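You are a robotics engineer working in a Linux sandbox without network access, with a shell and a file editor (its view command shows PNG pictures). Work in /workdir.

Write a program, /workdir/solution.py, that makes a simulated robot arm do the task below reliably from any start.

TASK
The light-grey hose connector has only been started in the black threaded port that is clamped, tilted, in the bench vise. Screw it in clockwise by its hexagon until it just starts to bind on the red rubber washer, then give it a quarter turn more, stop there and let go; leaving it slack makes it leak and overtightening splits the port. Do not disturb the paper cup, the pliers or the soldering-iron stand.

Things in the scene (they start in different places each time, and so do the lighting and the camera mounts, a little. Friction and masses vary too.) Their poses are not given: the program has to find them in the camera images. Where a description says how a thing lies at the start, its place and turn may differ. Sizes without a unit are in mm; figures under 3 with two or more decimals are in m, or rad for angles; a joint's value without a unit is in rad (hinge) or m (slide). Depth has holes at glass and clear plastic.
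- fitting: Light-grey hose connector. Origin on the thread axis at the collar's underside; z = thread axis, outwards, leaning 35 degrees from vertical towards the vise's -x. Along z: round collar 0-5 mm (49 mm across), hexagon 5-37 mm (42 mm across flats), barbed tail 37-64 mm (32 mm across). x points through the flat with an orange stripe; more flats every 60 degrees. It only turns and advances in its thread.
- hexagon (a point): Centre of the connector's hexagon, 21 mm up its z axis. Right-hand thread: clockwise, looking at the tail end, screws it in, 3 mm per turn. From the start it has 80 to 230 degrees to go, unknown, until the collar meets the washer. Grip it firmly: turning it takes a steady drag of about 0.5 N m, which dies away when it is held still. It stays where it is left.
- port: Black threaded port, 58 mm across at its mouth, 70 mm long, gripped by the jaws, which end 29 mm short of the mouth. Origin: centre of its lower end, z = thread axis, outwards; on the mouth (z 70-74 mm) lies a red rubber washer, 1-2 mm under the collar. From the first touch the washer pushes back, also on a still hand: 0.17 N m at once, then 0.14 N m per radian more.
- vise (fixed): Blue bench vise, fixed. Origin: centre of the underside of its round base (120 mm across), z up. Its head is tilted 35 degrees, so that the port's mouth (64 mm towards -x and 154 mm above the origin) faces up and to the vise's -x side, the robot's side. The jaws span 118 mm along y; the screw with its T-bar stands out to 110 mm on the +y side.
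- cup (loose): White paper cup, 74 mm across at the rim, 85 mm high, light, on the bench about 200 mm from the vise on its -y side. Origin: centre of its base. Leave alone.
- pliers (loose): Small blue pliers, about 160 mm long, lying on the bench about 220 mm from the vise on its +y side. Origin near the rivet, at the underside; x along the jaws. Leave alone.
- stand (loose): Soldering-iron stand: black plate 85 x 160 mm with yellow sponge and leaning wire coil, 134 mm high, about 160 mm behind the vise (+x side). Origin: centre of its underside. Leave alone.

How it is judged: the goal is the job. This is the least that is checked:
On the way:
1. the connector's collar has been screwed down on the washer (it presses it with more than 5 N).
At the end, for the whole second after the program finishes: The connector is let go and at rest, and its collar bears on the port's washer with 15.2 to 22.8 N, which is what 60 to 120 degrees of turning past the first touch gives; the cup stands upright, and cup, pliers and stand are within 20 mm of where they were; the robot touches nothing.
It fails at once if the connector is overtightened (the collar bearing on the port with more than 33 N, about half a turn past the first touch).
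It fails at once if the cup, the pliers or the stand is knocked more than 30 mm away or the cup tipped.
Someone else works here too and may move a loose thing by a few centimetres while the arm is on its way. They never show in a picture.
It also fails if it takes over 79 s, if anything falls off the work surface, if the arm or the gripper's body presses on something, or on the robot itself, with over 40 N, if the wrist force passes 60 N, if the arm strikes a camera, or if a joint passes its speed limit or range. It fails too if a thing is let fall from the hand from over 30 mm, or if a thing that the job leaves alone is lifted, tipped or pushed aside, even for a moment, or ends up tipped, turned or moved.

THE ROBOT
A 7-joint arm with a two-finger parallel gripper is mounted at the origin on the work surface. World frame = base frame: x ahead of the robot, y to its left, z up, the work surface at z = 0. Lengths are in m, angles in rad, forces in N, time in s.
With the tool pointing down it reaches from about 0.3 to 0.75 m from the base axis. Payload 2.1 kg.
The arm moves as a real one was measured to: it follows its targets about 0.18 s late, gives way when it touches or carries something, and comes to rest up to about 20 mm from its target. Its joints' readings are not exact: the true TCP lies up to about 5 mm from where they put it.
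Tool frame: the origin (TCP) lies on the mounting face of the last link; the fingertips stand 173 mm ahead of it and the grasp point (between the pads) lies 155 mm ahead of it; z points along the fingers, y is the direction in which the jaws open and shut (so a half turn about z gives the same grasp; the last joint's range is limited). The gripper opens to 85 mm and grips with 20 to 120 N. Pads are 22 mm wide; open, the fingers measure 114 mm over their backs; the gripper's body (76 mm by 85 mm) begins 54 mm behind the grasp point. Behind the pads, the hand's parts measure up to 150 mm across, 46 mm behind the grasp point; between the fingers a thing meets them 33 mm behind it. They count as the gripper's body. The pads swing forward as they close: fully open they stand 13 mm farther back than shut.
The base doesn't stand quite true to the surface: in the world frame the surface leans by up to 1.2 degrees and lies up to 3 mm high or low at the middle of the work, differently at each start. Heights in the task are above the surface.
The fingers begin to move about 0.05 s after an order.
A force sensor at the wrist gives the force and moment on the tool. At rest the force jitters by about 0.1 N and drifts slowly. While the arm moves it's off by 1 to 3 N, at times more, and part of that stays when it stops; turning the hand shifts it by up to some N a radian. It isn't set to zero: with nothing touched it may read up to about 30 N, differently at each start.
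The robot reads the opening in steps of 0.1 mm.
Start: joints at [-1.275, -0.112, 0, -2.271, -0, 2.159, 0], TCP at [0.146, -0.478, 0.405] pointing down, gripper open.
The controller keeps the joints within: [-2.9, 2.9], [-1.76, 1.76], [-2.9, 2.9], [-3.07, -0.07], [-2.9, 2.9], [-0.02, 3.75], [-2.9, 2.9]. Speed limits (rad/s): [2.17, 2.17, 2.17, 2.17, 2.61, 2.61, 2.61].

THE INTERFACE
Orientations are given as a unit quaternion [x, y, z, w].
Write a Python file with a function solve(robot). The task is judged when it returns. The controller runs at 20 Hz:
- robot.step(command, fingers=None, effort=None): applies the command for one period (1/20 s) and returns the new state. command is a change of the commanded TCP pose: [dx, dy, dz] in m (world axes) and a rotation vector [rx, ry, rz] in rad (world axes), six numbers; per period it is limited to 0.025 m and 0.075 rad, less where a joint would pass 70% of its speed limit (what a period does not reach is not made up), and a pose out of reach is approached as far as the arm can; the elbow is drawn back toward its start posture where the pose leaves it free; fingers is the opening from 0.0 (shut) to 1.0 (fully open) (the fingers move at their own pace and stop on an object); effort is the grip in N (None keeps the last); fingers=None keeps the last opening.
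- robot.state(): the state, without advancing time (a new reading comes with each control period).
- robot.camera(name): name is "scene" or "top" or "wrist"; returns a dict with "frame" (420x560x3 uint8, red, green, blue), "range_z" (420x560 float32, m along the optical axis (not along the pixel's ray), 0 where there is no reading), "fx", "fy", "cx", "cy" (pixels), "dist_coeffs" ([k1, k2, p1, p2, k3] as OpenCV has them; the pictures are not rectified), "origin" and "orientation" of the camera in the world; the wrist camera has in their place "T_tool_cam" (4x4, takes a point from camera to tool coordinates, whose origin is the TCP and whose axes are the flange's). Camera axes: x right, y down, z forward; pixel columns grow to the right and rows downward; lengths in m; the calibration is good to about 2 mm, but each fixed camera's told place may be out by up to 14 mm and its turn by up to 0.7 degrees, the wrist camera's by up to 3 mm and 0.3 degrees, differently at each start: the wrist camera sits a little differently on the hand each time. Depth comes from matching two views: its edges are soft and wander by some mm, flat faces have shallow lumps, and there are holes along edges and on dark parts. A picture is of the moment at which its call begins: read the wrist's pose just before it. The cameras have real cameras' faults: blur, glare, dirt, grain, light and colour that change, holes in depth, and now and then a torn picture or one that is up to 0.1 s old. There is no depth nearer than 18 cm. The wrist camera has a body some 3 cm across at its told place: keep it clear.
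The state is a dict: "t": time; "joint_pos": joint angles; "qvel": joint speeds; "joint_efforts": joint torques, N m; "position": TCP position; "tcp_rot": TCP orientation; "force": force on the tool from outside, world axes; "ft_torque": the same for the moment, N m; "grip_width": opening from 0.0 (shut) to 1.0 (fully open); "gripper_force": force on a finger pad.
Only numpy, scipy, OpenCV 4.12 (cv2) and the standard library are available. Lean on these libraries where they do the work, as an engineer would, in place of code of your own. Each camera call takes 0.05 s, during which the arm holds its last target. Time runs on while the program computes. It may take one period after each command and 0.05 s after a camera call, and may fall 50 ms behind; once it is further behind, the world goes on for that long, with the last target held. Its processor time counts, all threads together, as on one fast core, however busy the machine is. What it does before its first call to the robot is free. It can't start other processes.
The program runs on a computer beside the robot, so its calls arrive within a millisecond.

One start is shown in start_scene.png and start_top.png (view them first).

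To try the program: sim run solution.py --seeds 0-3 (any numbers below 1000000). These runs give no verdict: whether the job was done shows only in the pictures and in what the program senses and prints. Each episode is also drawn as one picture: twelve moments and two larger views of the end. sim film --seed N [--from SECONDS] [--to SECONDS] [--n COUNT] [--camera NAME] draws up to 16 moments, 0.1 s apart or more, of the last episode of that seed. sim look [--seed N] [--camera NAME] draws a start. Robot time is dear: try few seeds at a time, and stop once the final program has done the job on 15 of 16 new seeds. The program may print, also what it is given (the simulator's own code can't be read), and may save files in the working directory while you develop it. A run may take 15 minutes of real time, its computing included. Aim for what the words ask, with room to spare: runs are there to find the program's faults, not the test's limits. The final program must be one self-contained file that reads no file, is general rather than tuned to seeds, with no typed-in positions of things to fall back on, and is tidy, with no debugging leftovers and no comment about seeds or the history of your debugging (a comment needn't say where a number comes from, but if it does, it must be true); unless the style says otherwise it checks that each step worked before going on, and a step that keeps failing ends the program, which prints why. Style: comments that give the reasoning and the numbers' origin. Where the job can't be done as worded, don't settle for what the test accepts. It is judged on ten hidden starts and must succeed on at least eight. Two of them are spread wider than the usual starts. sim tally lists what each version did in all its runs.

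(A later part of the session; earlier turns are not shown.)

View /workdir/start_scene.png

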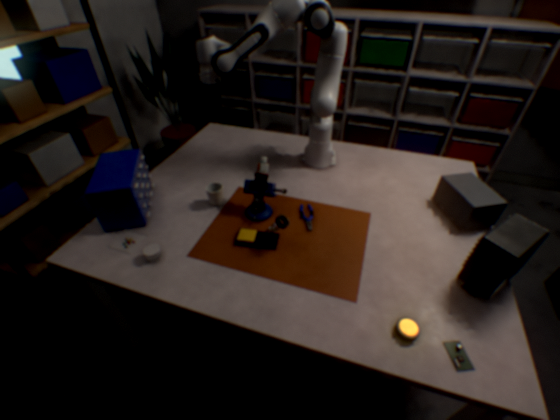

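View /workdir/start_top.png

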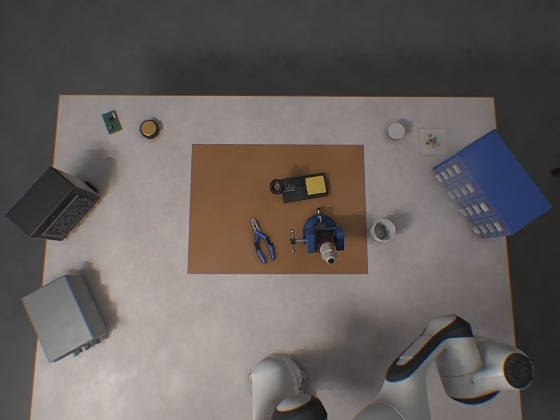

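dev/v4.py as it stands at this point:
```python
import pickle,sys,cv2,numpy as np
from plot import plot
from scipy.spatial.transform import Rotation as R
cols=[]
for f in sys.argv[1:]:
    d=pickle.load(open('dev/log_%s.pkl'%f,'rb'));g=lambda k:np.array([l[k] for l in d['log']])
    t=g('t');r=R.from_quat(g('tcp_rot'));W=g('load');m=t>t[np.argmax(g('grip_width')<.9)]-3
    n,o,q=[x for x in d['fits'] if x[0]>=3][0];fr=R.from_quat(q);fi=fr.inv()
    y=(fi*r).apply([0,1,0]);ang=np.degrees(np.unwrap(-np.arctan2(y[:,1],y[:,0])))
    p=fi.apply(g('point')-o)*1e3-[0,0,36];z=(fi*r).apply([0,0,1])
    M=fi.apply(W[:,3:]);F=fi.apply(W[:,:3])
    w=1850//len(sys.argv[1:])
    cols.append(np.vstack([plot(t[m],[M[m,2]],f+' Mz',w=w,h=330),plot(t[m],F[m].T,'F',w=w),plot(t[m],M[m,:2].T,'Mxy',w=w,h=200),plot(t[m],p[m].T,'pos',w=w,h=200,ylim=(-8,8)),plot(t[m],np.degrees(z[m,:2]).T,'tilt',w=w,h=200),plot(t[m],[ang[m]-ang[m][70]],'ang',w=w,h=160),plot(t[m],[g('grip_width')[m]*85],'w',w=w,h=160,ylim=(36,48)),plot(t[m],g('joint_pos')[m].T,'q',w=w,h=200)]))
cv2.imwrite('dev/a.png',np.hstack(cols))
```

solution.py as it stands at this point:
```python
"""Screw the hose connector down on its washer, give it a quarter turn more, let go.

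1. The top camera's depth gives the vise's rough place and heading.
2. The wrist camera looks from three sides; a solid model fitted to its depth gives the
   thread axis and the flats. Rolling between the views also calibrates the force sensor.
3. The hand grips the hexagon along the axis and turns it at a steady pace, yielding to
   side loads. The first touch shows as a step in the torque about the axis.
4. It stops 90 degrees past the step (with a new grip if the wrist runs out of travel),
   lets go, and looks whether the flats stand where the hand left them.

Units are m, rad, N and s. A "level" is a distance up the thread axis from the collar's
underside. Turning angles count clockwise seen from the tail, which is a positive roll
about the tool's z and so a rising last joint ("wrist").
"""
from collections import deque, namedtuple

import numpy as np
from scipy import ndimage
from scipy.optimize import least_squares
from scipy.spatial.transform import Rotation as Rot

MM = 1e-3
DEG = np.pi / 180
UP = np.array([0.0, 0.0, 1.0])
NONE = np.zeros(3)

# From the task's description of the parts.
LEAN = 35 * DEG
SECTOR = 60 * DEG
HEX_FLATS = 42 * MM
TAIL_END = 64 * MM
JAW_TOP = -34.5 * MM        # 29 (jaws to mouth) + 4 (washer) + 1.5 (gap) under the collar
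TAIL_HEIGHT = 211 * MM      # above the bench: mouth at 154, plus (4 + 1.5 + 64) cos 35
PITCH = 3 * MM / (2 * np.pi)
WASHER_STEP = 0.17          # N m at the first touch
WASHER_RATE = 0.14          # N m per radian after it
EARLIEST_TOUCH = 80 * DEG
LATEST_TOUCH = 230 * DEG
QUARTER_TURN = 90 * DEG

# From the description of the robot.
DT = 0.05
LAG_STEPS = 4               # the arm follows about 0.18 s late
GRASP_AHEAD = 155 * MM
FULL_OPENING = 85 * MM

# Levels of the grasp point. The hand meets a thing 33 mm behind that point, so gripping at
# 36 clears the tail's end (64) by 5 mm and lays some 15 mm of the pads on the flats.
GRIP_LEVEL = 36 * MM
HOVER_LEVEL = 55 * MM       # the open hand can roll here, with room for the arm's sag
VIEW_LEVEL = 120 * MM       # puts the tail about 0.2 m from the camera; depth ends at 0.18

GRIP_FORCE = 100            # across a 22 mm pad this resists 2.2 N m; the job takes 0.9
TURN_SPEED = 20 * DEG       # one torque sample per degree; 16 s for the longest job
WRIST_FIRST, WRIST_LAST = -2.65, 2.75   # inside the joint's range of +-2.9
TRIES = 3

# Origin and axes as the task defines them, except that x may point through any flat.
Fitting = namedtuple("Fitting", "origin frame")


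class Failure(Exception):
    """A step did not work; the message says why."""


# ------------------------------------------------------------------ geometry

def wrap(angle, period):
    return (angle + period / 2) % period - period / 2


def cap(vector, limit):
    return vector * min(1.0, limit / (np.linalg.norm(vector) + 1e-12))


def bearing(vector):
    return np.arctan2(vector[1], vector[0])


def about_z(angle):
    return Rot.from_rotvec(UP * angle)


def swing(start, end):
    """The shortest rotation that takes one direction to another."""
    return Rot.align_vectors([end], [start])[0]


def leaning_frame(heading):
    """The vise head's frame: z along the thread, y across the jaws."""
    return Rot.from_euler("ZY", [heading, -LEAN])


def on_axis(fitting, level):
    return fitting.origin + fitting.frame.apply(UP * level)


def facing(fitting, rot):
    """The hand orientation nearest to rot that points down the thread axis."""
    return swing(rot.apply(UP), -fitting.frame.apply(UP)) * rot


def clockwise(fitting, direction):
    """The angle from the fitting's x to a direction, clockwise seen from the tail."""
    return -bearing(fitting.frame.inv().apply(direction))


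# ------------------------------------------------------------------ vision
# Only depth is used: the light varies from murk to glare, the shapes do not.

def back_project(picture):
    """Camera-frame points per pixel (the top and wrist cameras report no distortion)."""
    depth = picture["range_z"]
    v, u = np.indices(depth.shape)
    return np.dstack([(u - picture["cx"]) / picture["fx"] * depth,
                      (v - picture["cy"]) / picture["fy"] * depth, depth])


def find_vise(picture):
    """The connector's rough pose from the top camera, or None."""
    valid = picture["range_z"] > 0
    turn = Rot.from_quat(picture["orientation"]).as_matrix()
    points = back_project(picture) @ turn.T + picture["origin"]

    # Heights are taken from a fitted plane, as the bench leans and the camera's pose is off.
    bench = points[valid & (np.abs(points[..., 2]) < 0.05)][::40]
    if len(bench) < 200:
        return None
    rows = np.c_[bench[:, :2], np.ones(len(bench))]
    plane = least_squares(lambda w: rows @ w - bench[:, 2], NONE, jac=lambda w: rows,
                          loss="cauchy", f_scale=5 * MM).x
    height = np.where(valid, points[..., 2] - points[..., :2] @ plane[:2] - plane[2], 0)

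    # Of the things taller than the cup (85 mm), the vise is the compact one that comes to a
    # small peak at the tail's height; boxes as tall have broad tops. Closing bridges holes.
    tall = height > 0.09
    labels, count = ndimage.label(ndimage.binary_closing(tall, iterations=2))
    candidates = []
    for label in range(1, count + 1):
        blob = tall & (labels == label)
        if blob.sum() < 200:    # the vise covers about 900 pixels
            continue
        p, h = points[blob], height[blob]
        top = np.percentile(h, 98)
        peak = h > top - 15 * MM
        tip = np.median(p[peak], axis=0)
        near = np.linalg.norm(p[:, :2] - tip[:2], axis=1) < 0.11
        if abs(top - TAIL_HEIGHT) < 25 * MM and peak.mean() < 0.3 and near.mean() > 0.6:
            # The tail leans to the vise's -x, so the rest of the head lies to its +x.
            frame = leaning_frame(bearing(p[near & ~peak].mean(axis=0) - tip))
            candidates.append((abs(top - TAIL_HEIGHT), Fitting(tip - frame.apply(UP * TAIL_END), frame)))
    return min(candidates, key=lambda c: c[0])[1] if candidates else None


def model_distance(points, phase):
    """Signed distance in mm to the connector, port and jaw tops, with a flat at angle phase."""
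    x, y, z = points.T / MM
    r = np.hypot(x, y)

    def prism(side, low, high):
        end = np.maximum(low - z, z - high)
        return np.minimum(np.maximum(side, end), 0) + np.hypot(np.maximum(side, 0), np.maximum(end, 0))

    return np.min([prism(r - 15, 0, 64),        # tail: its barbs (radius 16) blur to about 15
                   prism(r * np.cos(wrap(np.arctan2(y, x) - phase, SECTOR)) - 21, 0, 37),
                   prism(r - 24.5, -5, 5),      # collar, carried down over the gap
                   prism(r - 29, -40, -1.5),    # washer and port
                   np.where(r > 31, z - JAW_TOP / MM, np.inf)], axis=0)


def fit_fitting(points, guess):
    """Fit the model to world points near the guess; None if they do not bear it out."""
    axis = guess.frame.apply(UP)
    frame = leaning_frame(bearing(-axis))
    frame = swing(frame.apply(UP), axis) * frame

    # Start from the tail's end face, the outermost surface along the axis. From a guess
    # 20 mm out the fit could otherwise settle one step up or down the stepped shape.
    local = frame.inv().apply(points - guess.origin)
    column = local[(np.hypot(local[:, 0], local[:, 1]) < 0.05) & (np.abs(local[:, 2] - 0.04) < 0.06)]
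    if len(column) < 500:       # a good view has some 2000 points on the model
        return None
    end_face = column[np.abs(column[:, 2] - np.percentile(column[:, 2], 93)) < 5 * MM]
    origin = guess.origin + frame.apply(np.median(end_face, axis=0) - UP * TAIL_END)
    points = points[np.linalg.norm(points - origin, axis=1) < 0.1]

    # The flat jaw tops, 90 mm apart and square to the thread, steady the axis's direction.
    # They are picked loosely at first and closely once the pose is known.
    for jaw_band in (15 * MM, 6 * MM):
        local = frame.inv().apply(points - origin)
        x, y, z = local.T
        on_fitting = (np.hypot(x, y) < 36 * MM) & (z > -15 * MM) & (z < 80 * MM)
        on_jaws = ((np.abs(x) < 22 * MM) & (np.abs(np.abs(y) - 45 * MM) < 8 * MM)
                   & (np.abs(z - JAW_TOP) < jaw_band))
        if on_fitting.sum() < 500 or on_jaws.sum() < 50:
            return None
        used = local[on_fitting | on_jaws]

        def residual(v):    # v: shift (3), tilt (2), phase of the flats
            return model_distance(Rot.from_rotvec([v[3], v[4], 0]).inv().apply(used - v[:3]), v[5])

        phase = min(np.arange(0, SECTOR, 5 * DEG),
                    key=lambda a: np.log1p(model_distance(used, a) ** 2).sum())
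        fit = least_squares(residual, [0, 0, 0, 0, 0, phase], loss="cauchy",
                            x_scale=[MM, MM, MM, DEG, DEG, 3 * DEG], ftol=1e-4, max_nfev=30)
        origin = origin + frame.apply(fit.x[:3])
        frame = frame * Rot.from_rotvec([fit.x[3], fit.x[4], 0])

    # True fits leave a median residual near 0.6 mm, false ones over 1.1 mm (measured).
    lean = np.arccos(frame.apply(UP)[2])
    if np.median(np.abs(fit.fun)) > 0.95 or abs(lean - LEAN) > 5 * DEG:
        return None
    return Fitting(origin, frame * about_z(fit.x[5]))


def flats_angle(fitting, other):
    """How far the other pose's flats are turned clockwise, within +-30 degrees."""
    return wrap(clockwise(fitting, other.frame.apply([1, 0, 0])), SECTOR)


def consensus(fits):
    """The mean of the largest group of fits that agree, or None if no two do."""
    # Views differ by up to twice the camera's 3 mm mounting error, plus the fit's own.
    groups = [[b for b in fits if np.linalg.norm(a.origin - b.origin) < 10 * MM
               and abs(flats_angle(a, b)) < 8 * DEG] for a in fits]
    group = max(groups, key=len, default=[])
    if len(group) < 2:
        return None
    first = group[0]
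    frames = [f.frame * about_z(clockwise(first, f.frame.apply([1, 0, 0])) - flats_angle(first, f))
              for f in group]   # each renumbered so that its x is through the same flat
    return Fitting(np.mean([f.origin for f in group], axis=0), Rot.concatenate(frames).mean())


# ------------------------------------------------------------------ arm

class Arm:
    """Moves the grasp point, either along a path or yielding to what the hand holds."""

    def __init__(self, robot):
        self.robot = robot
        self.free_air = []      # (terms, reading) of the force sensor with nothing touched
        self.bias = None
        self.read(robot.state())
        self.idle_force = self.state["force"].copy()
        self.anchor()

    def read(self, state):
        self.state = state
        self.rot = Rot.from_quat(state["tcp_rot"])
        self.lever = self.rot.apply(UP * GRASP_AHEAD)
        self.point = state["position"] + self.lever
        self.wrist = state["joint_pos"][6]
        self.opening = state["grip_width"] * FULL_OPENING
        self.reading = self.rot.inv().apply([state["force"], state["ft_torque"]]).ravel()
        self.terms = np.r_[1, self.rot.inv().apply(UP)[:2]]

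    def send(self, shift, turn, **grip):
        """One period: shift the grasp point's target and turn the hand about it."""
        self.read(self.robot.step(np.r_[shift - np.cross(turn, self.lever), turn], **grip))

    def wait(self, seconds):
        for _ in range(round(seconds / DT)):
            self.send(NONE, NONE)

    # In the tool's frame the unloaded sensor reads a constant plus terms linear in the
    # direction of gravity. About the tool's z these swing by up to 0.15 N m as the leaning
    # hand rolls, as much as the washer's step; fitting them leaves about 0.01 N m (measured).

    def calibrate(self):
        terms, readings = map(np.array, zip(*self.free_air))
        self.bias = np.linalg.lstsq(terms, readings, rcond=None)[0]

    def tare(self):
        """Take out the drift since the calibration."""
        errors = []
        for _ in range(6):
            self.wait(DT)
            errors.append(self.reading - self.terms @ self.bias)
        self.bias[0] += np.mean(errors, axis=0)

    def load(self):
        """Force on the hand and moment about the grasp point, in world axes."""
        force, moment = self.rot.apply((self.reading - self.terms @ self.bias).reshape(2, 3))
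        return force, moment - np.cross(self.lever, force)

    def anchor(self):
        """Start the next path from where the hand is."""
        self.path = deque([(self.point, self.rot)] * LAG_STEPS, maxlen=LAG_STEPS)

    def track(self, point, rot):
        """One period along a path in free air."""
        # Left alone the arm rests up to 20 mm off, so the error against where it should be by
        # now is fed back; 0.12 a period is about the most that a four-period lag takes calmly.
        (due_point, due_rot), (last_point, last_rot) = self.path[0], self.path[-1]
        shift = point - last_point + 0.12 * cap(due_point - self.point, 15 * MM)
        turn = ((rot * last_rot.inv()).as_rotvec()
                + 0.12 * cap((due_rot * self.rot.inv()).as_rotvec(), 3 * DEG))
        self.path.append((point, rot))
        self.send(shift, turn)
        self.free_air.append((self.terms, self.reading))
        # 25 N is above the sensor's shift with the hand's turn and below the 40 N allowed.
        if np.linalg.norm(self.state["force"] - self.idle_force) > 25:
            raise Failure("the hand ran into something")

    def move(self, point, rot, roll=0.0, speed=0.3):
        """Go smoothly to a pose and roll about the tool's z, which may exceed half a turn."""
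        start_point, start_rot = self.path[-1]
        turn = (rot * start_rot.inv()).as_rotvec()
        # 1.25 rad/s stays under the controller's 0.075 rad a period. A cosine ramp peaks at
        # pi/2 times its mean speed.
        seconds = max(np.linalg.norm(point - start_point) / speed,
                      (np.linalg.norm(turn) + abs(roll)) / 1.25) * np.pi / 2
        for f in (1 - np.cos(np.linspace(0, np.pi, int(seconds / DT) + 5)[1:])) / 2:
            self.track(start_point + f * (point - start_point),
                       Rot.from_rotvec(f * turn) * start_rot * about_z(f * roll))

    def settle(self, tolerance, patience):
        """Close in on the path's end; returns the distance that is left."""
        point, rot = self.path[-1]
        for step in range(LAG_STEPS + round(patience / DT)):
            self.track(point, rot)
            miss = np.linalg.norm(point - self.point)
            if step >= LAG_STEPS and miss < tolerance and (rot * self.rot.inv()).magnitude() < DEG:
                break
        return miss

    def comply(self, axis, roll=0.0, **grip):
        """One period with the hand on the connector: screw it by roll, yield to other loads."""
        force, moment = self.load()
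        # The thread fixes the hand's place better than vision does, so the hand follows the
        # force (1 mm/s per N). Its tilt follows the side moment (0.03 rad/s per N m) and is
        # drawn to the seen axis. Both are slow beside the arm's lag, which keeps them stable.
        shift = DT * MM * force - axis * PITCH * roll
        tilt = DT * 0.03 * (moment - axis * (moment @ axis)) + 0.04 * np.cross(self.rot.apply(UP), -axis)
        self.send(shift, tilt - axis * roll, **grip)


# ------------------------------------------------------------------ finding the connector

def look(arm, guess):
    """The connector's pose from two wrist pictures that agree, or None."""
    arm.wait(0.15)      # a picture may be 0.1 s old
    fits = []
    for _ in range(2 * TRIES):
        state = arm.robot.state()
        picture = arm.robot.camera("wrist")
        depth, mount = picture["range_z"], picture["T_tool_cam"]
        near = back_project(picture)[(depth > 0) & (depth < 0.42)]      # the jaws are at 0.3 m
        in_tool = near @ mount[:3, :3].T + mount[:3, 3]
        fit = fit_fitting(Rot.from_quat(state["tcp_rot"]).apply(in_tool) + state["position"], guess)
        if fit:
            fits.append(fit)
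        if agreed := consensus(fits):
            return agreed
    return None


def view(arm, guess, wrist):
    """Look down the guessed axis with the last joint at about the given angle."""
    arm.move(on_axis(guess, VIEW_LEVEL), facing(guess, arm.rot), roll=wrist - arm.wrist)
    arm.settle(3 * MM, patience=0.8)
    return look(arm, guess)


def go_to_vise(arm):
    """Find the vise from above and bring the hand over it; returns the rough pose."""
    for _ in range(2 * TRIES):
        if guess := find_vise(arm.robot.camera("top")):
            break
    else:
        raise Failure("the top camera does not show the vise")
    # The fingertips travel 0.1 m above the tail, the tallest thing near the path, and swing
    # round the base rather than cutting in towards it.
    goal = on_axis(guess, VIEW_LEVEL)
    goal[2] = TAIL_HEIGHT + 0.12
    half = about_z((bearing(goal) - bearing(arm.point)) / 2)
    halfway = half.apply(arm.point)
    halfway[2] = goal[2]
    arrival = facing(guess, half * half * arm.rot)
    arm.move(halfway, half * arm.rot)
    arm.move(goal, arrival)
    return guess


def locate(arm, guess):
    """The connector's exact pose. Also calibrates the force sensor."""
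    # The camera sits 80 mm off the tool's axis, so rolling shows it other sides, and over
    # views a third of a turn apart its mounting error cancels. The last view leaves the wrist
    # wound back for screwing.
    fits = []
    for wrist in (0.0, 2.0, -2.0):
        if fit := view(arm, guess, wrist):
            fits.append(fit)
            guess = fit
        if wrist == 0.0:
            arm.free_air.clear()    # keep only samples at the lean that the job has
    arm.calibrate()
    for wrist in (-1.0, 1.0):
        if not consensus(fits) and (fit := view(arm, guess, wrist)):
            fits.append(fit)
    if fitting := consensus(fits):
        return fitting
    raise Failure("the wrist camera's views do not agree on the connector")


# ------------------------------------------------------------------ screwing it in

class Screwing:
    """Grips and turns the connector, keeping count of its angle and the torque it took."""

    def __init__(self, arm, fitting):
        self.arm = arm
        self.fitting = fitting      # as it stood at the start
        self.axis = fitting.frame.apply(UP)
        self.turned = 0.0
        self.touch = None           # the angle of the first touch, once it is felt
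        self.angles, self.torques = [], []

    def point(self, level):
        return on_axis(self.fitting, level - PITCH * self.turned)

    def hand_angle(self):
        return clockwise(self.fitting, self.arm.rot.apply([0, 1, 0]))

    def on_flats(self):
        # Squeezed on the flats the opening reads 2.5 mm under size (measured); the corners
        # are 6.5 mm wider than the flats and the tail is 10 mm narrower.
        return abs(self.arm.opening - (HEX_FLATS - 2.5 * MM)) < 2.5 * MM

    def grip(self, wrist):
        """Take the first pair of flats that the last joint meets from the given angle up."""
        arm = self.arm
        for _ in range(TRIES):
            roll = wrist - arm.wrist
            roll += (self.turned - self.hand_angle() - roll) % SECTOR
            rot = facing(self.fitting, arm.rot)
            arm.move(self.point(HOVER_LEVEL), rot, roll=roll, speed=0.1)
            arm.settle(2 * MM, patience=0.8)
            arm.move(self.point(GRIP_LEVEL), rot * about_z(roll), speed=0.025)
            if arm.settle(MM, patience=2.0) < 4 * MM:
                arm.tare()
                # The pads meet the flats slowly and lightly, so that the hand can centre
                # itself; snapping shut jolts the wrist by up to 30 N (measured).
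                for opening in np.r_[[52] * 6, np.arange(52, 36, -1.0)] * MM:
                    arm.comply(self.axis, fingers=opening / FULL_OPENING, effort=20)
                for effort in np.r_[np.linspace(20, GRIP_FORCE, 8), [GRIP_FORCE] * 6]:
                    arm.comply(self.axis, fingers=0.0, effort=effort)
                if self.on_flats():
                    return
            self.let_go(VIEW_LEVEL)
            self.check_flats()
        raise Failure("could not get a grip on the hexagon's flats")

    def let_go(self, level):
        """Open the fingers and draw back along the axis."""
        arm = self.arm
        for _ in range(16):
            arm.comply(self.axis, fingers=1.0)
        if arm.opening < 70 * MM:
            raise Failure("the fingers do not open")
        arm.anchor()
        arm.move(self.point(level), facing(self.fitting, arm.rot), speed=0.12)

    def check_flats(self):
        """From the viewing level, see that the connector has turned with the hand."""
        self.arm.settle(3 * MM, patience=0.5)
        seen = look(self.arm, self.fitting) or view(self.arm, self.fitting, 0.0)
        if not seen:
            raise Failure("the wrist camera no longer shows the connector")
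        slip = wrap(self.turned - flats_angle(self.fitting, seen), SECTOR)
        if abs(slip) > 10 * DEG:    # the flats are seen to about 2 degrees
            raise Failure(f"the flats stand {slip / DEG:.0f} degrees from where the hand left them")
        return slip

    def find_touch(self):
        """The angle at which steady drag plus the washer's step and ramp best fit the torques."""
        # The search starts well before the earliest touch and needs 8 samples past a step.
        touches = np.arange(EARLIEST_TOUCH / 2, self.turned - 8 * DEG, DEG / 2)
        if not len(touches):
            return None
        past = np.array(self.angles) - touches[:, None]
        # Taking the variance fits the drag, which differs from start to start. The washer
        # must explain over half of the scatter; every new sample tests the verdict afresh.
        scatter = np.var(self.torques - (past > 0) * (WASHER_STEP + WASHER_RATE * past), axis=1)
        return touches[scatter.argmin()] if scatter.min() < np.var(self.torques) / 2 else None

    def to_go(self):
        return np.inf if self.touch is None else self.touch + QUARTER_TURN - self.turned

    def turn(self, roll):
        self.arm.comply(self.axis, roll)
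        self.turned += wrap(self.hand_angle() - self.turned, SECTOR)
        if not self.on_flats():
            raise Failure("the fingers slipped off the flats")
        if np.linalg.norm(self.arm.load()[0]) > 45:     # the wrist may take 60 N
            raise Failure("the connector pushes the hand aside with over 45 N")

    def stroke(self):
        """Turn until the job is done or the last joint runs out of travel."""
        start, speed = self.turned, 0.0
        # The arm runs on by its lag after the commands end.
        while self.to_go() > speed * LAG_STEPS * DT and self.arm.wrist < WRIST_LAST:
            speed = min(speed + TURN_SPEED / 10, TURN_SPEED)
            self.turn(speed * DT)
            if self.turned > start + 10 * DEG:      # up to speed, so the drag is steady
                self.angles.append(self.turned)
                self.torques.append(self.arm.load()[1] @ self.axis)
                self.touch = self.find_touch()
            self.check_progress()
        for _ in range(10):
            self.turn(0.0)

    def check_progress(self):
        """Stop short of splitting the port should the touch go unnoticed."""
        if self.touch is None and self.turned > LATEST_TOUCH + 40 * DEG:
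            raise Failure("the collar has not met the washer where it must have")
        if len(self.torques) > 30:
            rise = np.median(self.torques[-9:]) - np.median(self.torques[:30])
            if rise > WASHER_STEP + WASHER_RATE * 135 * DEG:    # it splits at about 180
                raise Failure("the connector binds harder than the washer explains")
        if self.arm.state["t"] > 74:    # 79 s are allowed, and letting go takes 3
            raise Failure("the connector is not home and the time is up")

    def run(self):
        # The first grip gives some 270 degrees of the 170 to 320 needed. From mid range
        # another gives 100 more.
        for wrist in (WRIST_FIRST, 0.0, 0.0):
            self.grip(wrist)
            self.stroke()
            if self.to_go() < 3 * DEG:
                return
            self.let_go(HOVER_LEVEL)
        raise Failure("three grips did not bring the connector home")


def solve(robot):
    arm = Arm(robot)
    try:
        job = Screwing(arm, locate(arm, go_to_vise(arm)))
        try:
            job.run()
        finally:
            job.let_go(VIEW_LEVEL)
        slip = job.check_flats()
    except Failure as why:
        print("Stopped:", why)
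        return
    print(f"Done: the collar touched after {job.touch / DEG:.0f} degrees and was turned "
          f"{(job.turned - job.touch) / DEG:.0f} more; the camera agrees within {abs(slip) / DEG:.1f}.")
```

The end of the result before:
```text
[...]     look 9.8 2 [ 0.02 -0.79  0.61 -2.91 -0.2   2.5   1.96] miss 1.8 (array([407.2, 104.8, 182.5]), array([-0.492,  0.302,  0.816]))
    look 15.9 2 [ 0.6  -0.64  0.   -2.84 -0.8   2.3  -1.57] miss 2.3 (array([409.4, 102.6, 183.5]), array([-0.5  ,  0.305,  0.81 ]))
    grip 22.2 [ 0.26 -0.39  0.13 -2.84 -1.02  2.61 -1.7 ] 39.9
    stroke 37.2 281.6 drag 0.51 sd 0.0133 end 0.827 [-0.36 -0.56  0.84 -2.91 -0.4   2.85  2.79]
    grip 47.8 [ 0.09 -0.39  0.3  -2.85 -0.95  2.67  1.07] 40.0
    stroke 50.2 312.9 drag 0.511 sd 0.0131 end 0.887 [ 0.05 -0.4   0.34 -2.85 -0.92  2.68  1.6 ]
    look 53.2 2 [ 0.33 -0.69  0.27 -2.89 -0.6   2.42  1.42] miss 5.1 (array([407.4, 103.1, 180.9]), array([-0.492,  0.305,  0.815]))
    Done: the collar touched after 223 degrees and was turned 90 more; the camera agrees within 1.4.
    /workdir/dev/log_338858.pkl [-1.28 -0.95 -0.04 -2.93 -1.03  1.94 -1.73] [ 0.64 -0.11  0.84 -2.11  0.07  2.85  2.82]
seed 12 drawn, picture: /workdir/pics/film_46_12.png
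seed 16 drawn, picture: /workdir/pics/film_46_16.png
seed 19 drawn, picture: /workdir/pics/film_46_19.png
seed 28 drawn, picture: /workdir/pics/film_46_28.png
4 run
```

```bash
cd /workdir; cat > dev/v5.py <<'E'
import pickle,sys,cv2,numpy as np
sys.path.insert(0,'/workdir')
import solution as S
from solution import *
d=pickle.load(open('dev/log_%s.pkl'%sys.argv[1],'rb'))
g=find_vise(d['pics'][0][2]);n,o,q=d['fits'][0];f=Fitting(o,Rot.from_quat(q))
print(on_axis(g,.064),on_axis(f,.064),g.frame.apply(UP),f.frame.apply(UP))
r1=[];r2=[]
for n,st,c in d['pics'][1:]:
    z=c['range_z'];s=np.s_[130:290,200:360]
    h=cv2.applyColorMap(np.clip((z-.17)/0.16*255,0,255).astype('u1'),cv2.COLORMAP_TURBO); h[z==0]=0
    r1.append(np.vstack([cv2.resize(c['frame'][...,::-1][s],(300,300)),cv2.resize(h[s],(300,300),interpolation=0)]))
    T=c['T_tool_cam'];tip=Rot.from_quat(st['tcp_rot']).inv().apply(on_axis(f,.064)-st['position']);print((np.linalg.inv(T)@np.r_[tip,1]).round(3))
cv2.imwrite('dev/b.png',np.hstack(r1[:12:2]))
E
python3 dev/v5.py 323659; python3 dev/v4.py 323659 338858
```

View /workdir/dev/b.png

View /workdir/dev/a.png

View /workdir/pics/film_46_12.png

```text
[0.39416224 0.16652163 0.20175036] [0.37554028 0.1520454  0.20984593] [-0.55973274 -0.12525648  0.81915204] [-0.56371494 -0.13198792  0.81535554]
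[-0.007  0.012  0.171  1.   ]
[-0.007  0.012  0.172  1.   ]
[-0.007  0.012  0.172  1.   ]
[-0.007  0.011  0.172  1.   ]
[-0.007  0.011  0.172  1.   ]
[-0.007  0.011  0.172  1.   ]
[-0.     0.041  0.183  1.   ]
[-0.     0.041  0.183  1.   ]
[0.006 0.019 0.196 1.   ]
[0.006 0.019 0.196 1.   ]
[-0.001  0.015  0.195  1.   ]
[0.    0.015 0.195 1.   ]
```

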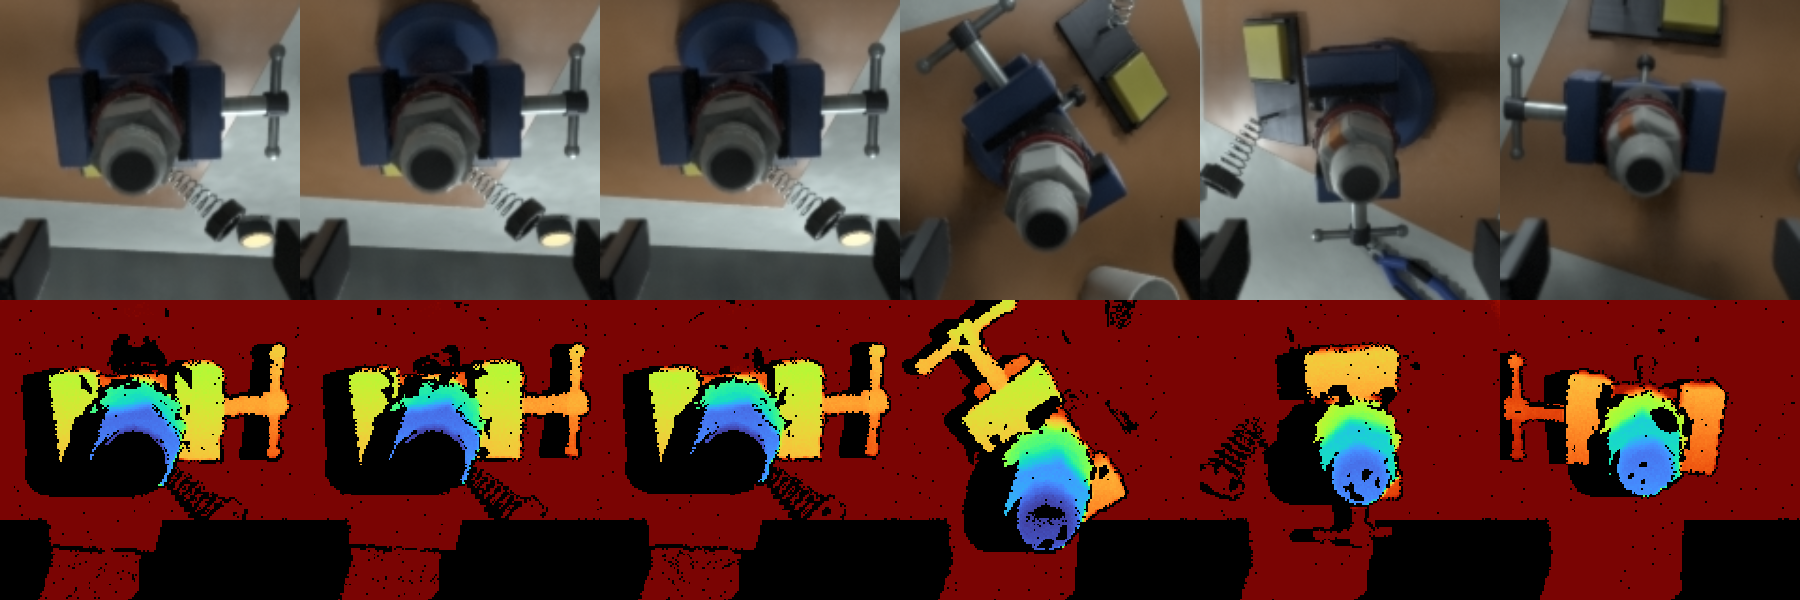

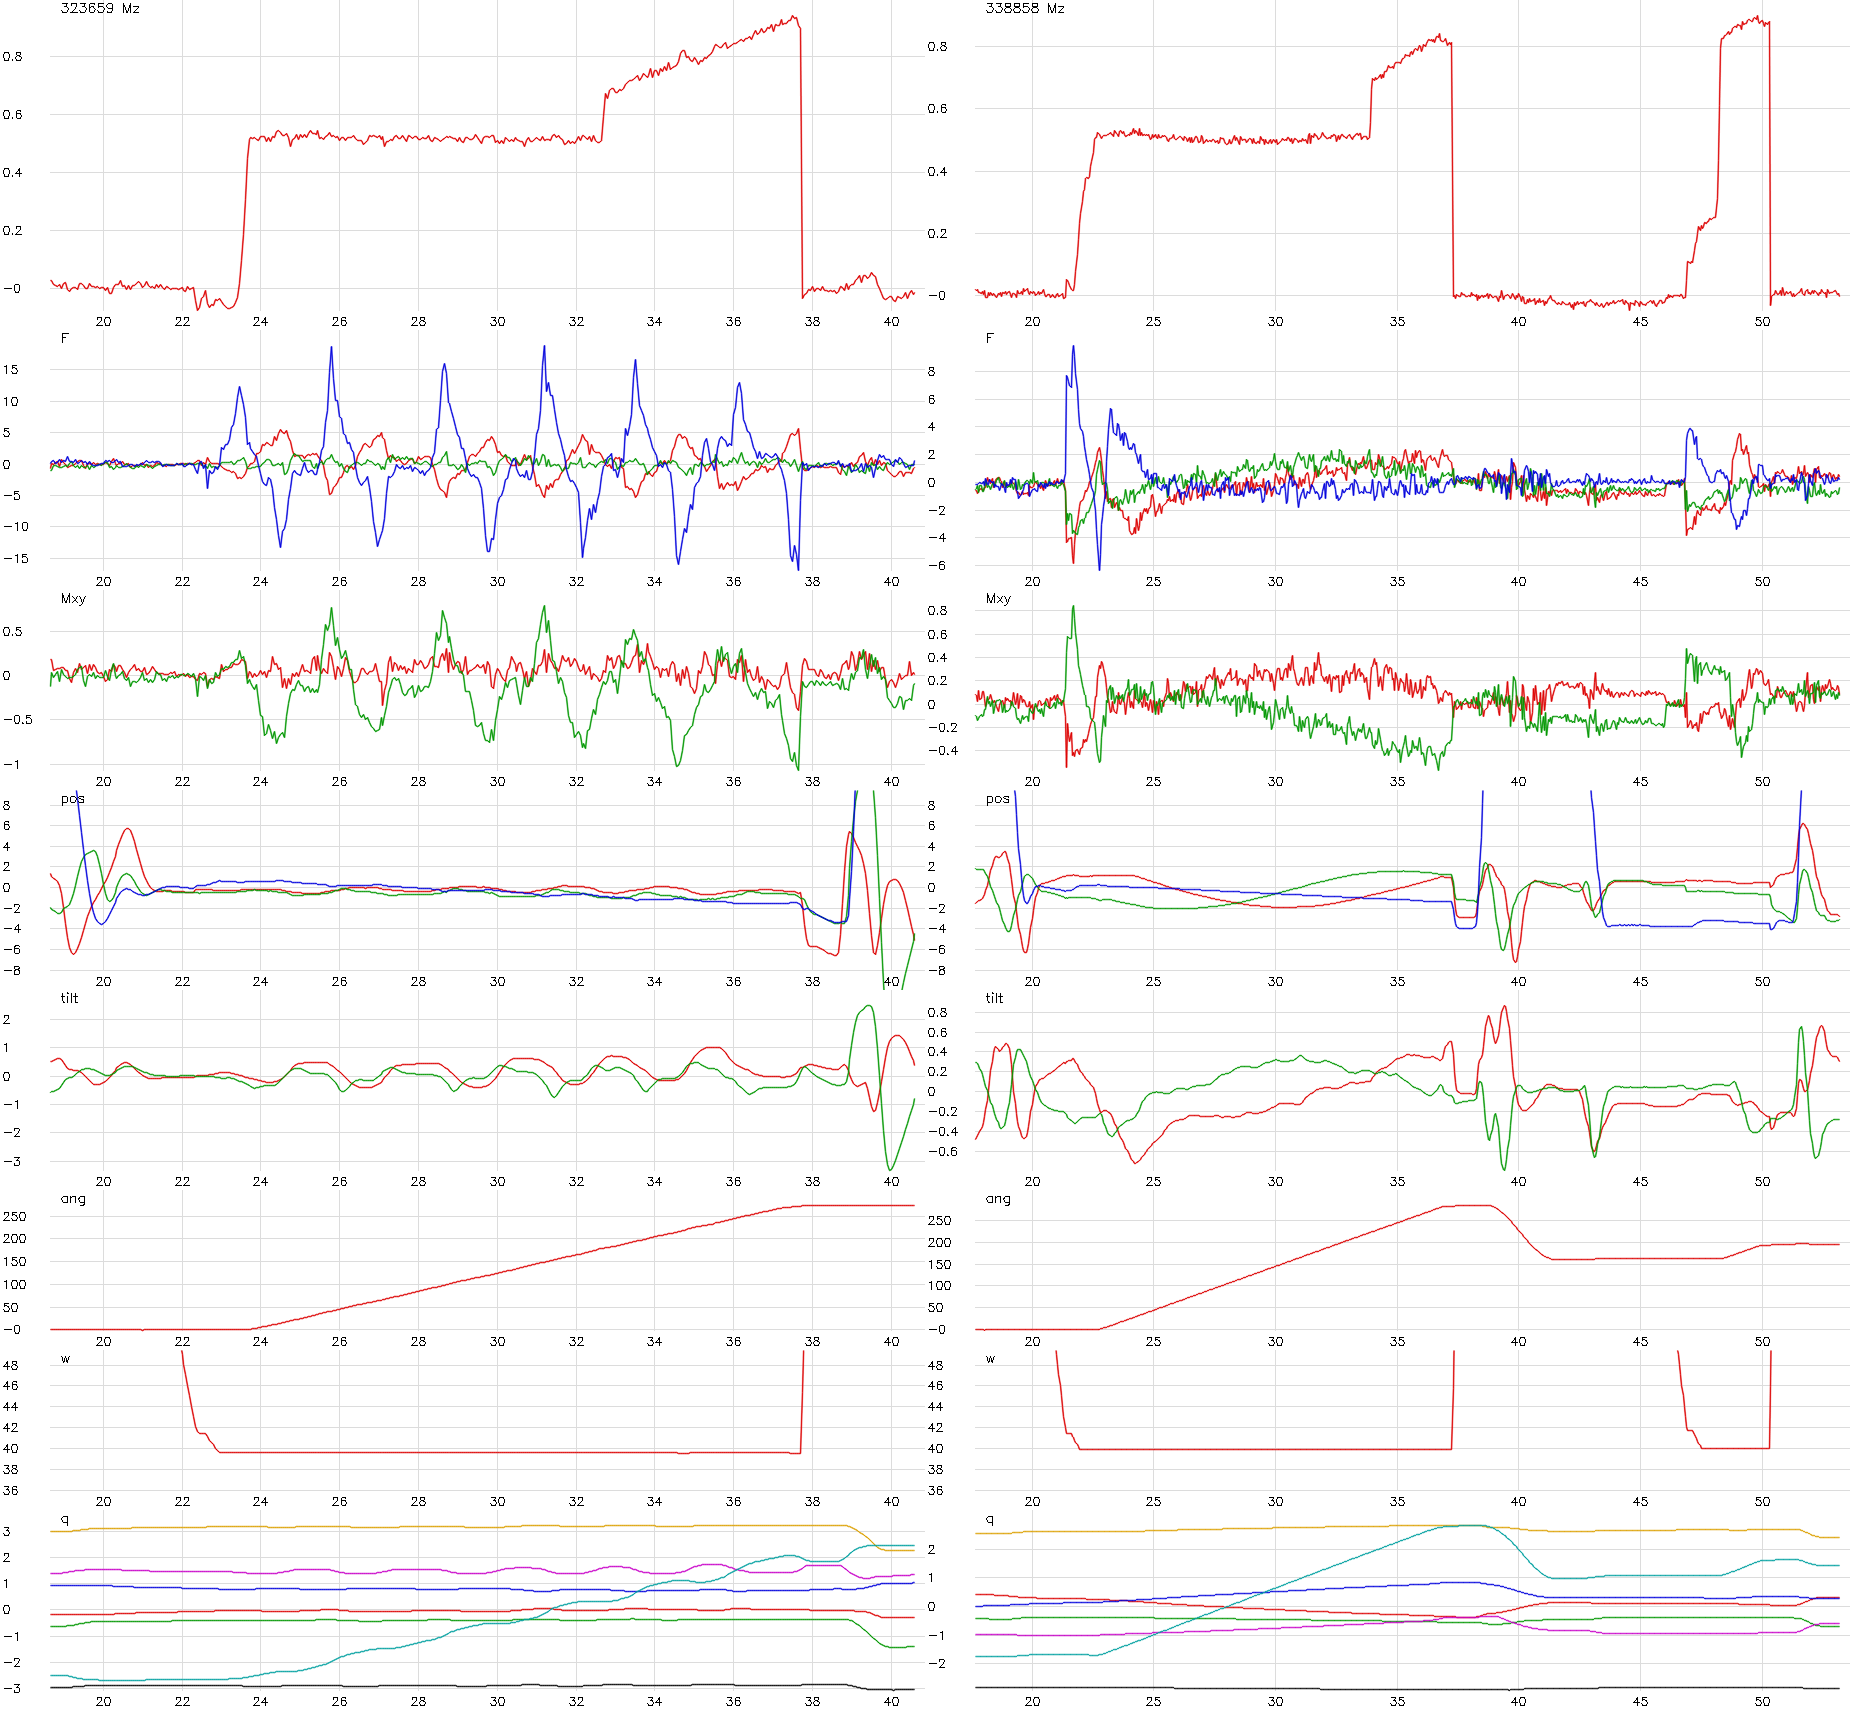

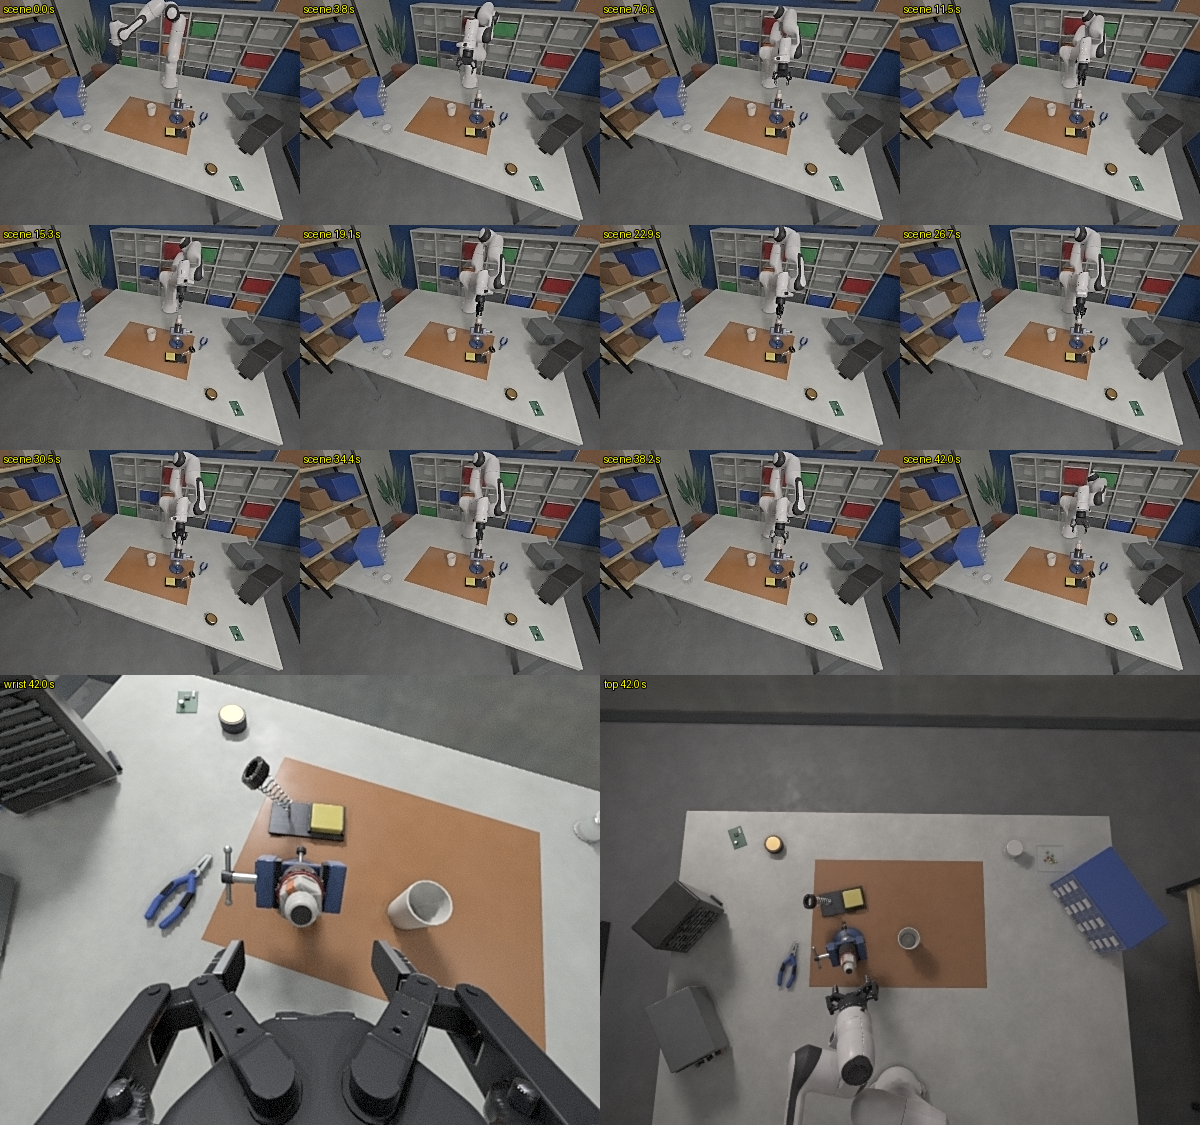

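```bash
cd /workdir; python3 - <<'E'
s=open('solution.py').read()
def rep(a,b):
    global s
    assert s.count(a)==1,a
    s=s.replace(a,b)
rep('''   thread axis and the flats. Rolling between the views also calibrates the force sensor.
3. The hand grips the hexagon along the axis and turns it at a steady pace, yielding to
   side loads. The first touch shows as a step in the torque about the axis.
''','''   thread axis and the flats.
3. The open hand winds back over the connector, which also calibrates the force sensor. It
   grips the hexagon along the axis and turns it at a steady pace, yielding to side loads.
   The first touch shows as a step in the torque about the axis.
''')
rep('''VIEW_LEVEL = 120 * MM       # puts the tail about 0.2 m from the camera; depth ends at 0.18
''','''
# From the tail's end to the grasp point when looking. The camera is then 0.22 m away, so a
# guess 30 mm out still leaves the tail beyond the 0.18 m at which depth begins.
VIEW_GAP = 85 * MM
''')
rep('''def facing(fitting, rot):
    """The hand orientation nearest to rot that points down the thread axis."""
    return swing(rot.apply(UP), -fitting.frame.apply(UP)) * rot
''','''def facing(direction, rot):
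    """The hand orientation nearest to rot whose fingers point against the direction."""
    return swing(rot.apply(UP), -direction) * rot


def view_pose(fitting, rot):
    """The grasp point and hand orientation from which to look at the connector."""
    # The hand leans only half as far as the thread: backing off along the thread itself
    # would fold the elbow to its limit when the vise is near the base.
    direction = fitting.frame.apply(UP) + UP
    direction /= np.linalg.norm(direction)
    return on_axis(fitting, TAIL_END) + VIEW_GAP * direction, facing(direction, rot)
''')
rep('''(depth < 0.42)]      # the jaws are at 0.3 m''','''(depth < 0.42)]      # the jaws are at 0.33 m''')
rep('''    """Look down the guessed axis with the last joint at about the given angle."""
    arm.move(on_axis(guess, VIEW_LEVEL), facing(guess, arm.rot), roll=wrist - arm.wrist)
    arm.settle(3 * MM, patience=0.8)
''','''    """Go and look at the connector with the last joint at about the given angle."""
    arm.move(*view_pose(guess, arm.rot), roll=wrist - arm.wrist, speed=0.15)
    arm.settle(3 * MM, patience=0.5)
''')
a=s.index('    # The fingertips travel 0.1 m'); b=s.index('# ------------------------------------------------------------------ screwing')
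s=s[:a]+'''    # The fingertips rise to 0.1 m above the tail, the tallest thing near the path, and swing
    # round the base rather than cutting in towards it.
    goal, _ = view_pose(guess, arm.rot)
    goal[2] = TAIL_HEIGHT + 0.11
    half = about_z((bearing(goal) - bearing(arm.point)) / 2)
    halfway = half.apply(arm.point)
    halfway[2] = goal[2]
    arm.move(halfway, half * arm.rot, roll=VIEW_WRISTS[0] / 2)
    arm.move(goal, view_pose(guess, half * arm.rot)[1], roll=VIEW_WRISTS[0] / 2)
    return guess


def locate(arm, guess):
    """The connector's exact pose, from wrist views that agree."""
    fits = []
    for count, wrist in enumerate(VIEW_WRISTS, 1):
        if fit := view(arm, guess, wrist):
            fits.append(fit)
            guess = fit
        if count >= 3 and (fitting := consensus(fits)):
            return fitting
    raise Failure("the wrist camera's views do not agree on the connector")


'''+s[b:]
rep('''TRIES = 3
''','''# The camera sits 80 mm off the tool's axis, so rolling shows it other sides, and over three
# views a third of a turn apart its mounting error cancels. The last two angles are spares.
VIEW_WRISTS = (-2.0, 0.0, 2.0, 1.0, -1.0)
TRIES = 3
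''')
rep('''    def grip(self, wrist):
        """Take the first pair of flats that the last joint meets from the given angle up."""
        arm = self.arm
        for _ in range(TRIES):
            roll = wrist - arm.wrist
            roll += (self.turned - self.hand_angle() - roll) % SECTOR
            rot = facing(self.fitting, arm.rot)
            arm.move(self.point(HOVER_LEVEL), rot, roll=roll, speed=0.1)
            arm.settle(2 * MM, patience=0.8)
            arm.move(self.point(GRIP_LEVEL), rot * about_z(roll), speed=0.025)
''','''    def hover(self, roll=0.0):
        """Bring the open hand round the tail, in line with the thread."""
        self.arm.move(self.point(HOVER_LEVEL), facing(self.axis, self.arm.rot), roll=roll, speed=0.1)

    def wind_to(self, wrist):
        """Roll to the first pair of flats that the last joint meets from the given angle up."""
        roll = wrist - self.arm.wrist
        self.hover(roll + (self.turned - self.hand_angle() - roll) % SECTOR)
        self.arm.settle(2 * MM, patience=0.5)

    def calibrate(self):
        """Wind the wrist back for screwing, recording the unloaded sensor on the way."""
        self.hover(roll=max(0.0, VIEW_WRISTS[2] - self.arm.wrist))
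        self.arm.free_air.clear()       # only samples at the job's own lean count
        self.wind_to(WRIST_FIRST)
        self.arm.calibrate()

    def grip(self, wrist):
        """Take the hexagon by two flats, with the last joint at or above the given angle."""
        arm = self.arm
        for _ in range(TRIES):
            self.wind_to(wrist)
            arm.move(self.point(GRIP_LEVEL), arm.path[-1][1], speed=0.025)
''')
rep('''            self.let_go(VIEW_LEVEL)
            self.check_flats()
''','''            self.let_go()
            self.check_flats()
            self.hover()
''')
rep('def let_go(self, level):','def let_go(self):')
rep('''        arm.move(self.point(level), facing(self.fitting, arm.rot), speed=0.12)
''','''        self.hover()
''')
rep('''        """From the viewing level, see that the connector has turned with the hand."""
        self.arm.settle(3 * MM, patience=0.5)
        seen = look(self.arm, self.fitting) or view(self.arm, self.fitting, 0.0)
''','''        """Back off and see that the connector has turned with the hand."""
        seen = view(self.arm, self.fitting, min(self.arm.wrist, 2.0)) or view(self.arm, self.fitting, 0.0)
''')
rep('''        # The first grip gives''','''        self.calibrate()
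        # The first grip gives''')
rep('self.let_go(HOVER_LEVEL)','self.let_go()')
rep('job.let_go(VIEW_LEVEL)','job.let_go()')
rep('''> 74:    # 79 s are allowed, and letting go takes 3''','''> 73:    # 79 s are allowed; letting go and looking take 5''')
rep('''        # force (1 mm/s per N). Its tilt follows the side moment (0.03 rad/s per N m) and is
        # drawn to the seen axis. Both are slow beside the arm's lag, which keeps them stable.
        shift = DT * MM * force - axis * PITCH * roll
        tilt = DT * 0.03 * (moment - axis * (moment @ axis)) + 0.04 * np.cross(self.rot.apply(UP), -axis)
''','''        # force (0.6 mm/s per N). Its tilt follows the side moment (0.015 rad/s per N m) and is
        # drawn to the seen axis. Low gains, and ignoring the 2 N by which the moving sensor is
        # off, keep the late and sticky arm from hunting.
        shift = DT * 0.6 * MM * (force - cap(force, 2.0)) - axis * PITCH * roll
        tilt = DT * 0.015 * (moment - axis * (moment @ axis)) + 0.02 * np.cross(self.rot.apply(UP), -axis)
''')
open('solution.py','w').write(s)
E
grep -n "def grip" -A28 solution.py
```

```text
455:    def grip(self, wrist):
456-        """Take the hexagon by two flats, with the last joint at or above the given angle."""
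457-        arm = self.arm
458-        for _ in range(TRIES):
459-            self.wind_to(wrist)
460-            arm.move(self.point(GRIP_LEVEL), arm.path[-1][1], speed=0.025)
461-            if arm.settle(MM, patience=2.0) < 4 * MM:
462-                arm.tare()
463-                # The pads meet the flats slowly and lightly, so that the hand can centre
464-                # itself; snapping shut jolts the wrist by up to 30 N (measured).
465-                for opening in np.r_[[52] * 6, np.arange(52, 36, -1.0)] * MM:
466-                    arm.comply(self.axis, fingers=opening / FULL_OPENING, effort=20)
467-                for effort in np.r_[np.linspace(20, GRIP_FORCE, 8), [GRIP_FORCE] * 6]:
468-                    arm.comply(self.axis, fingers=0.0, effort=effort)
469-                if self.on_flats():
470-                    return
471-            self.let_go()
472-            self.check_flats()
473-            self.hover()
474-        raise Failure("could not get a grip on the hexagon's flats")
475-
476-    def let_go(self):
477-        """Open the fingers and draw back along the axis."""
478-        arm = self.arm
479-        for _ in range(16):
480-            arm.comply(self.axis, fingers=1.0)
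481-        if arm.opening < 70 * MM:
482-            raise Failure("the fingers do not open")
483-        arm.anchor()
```

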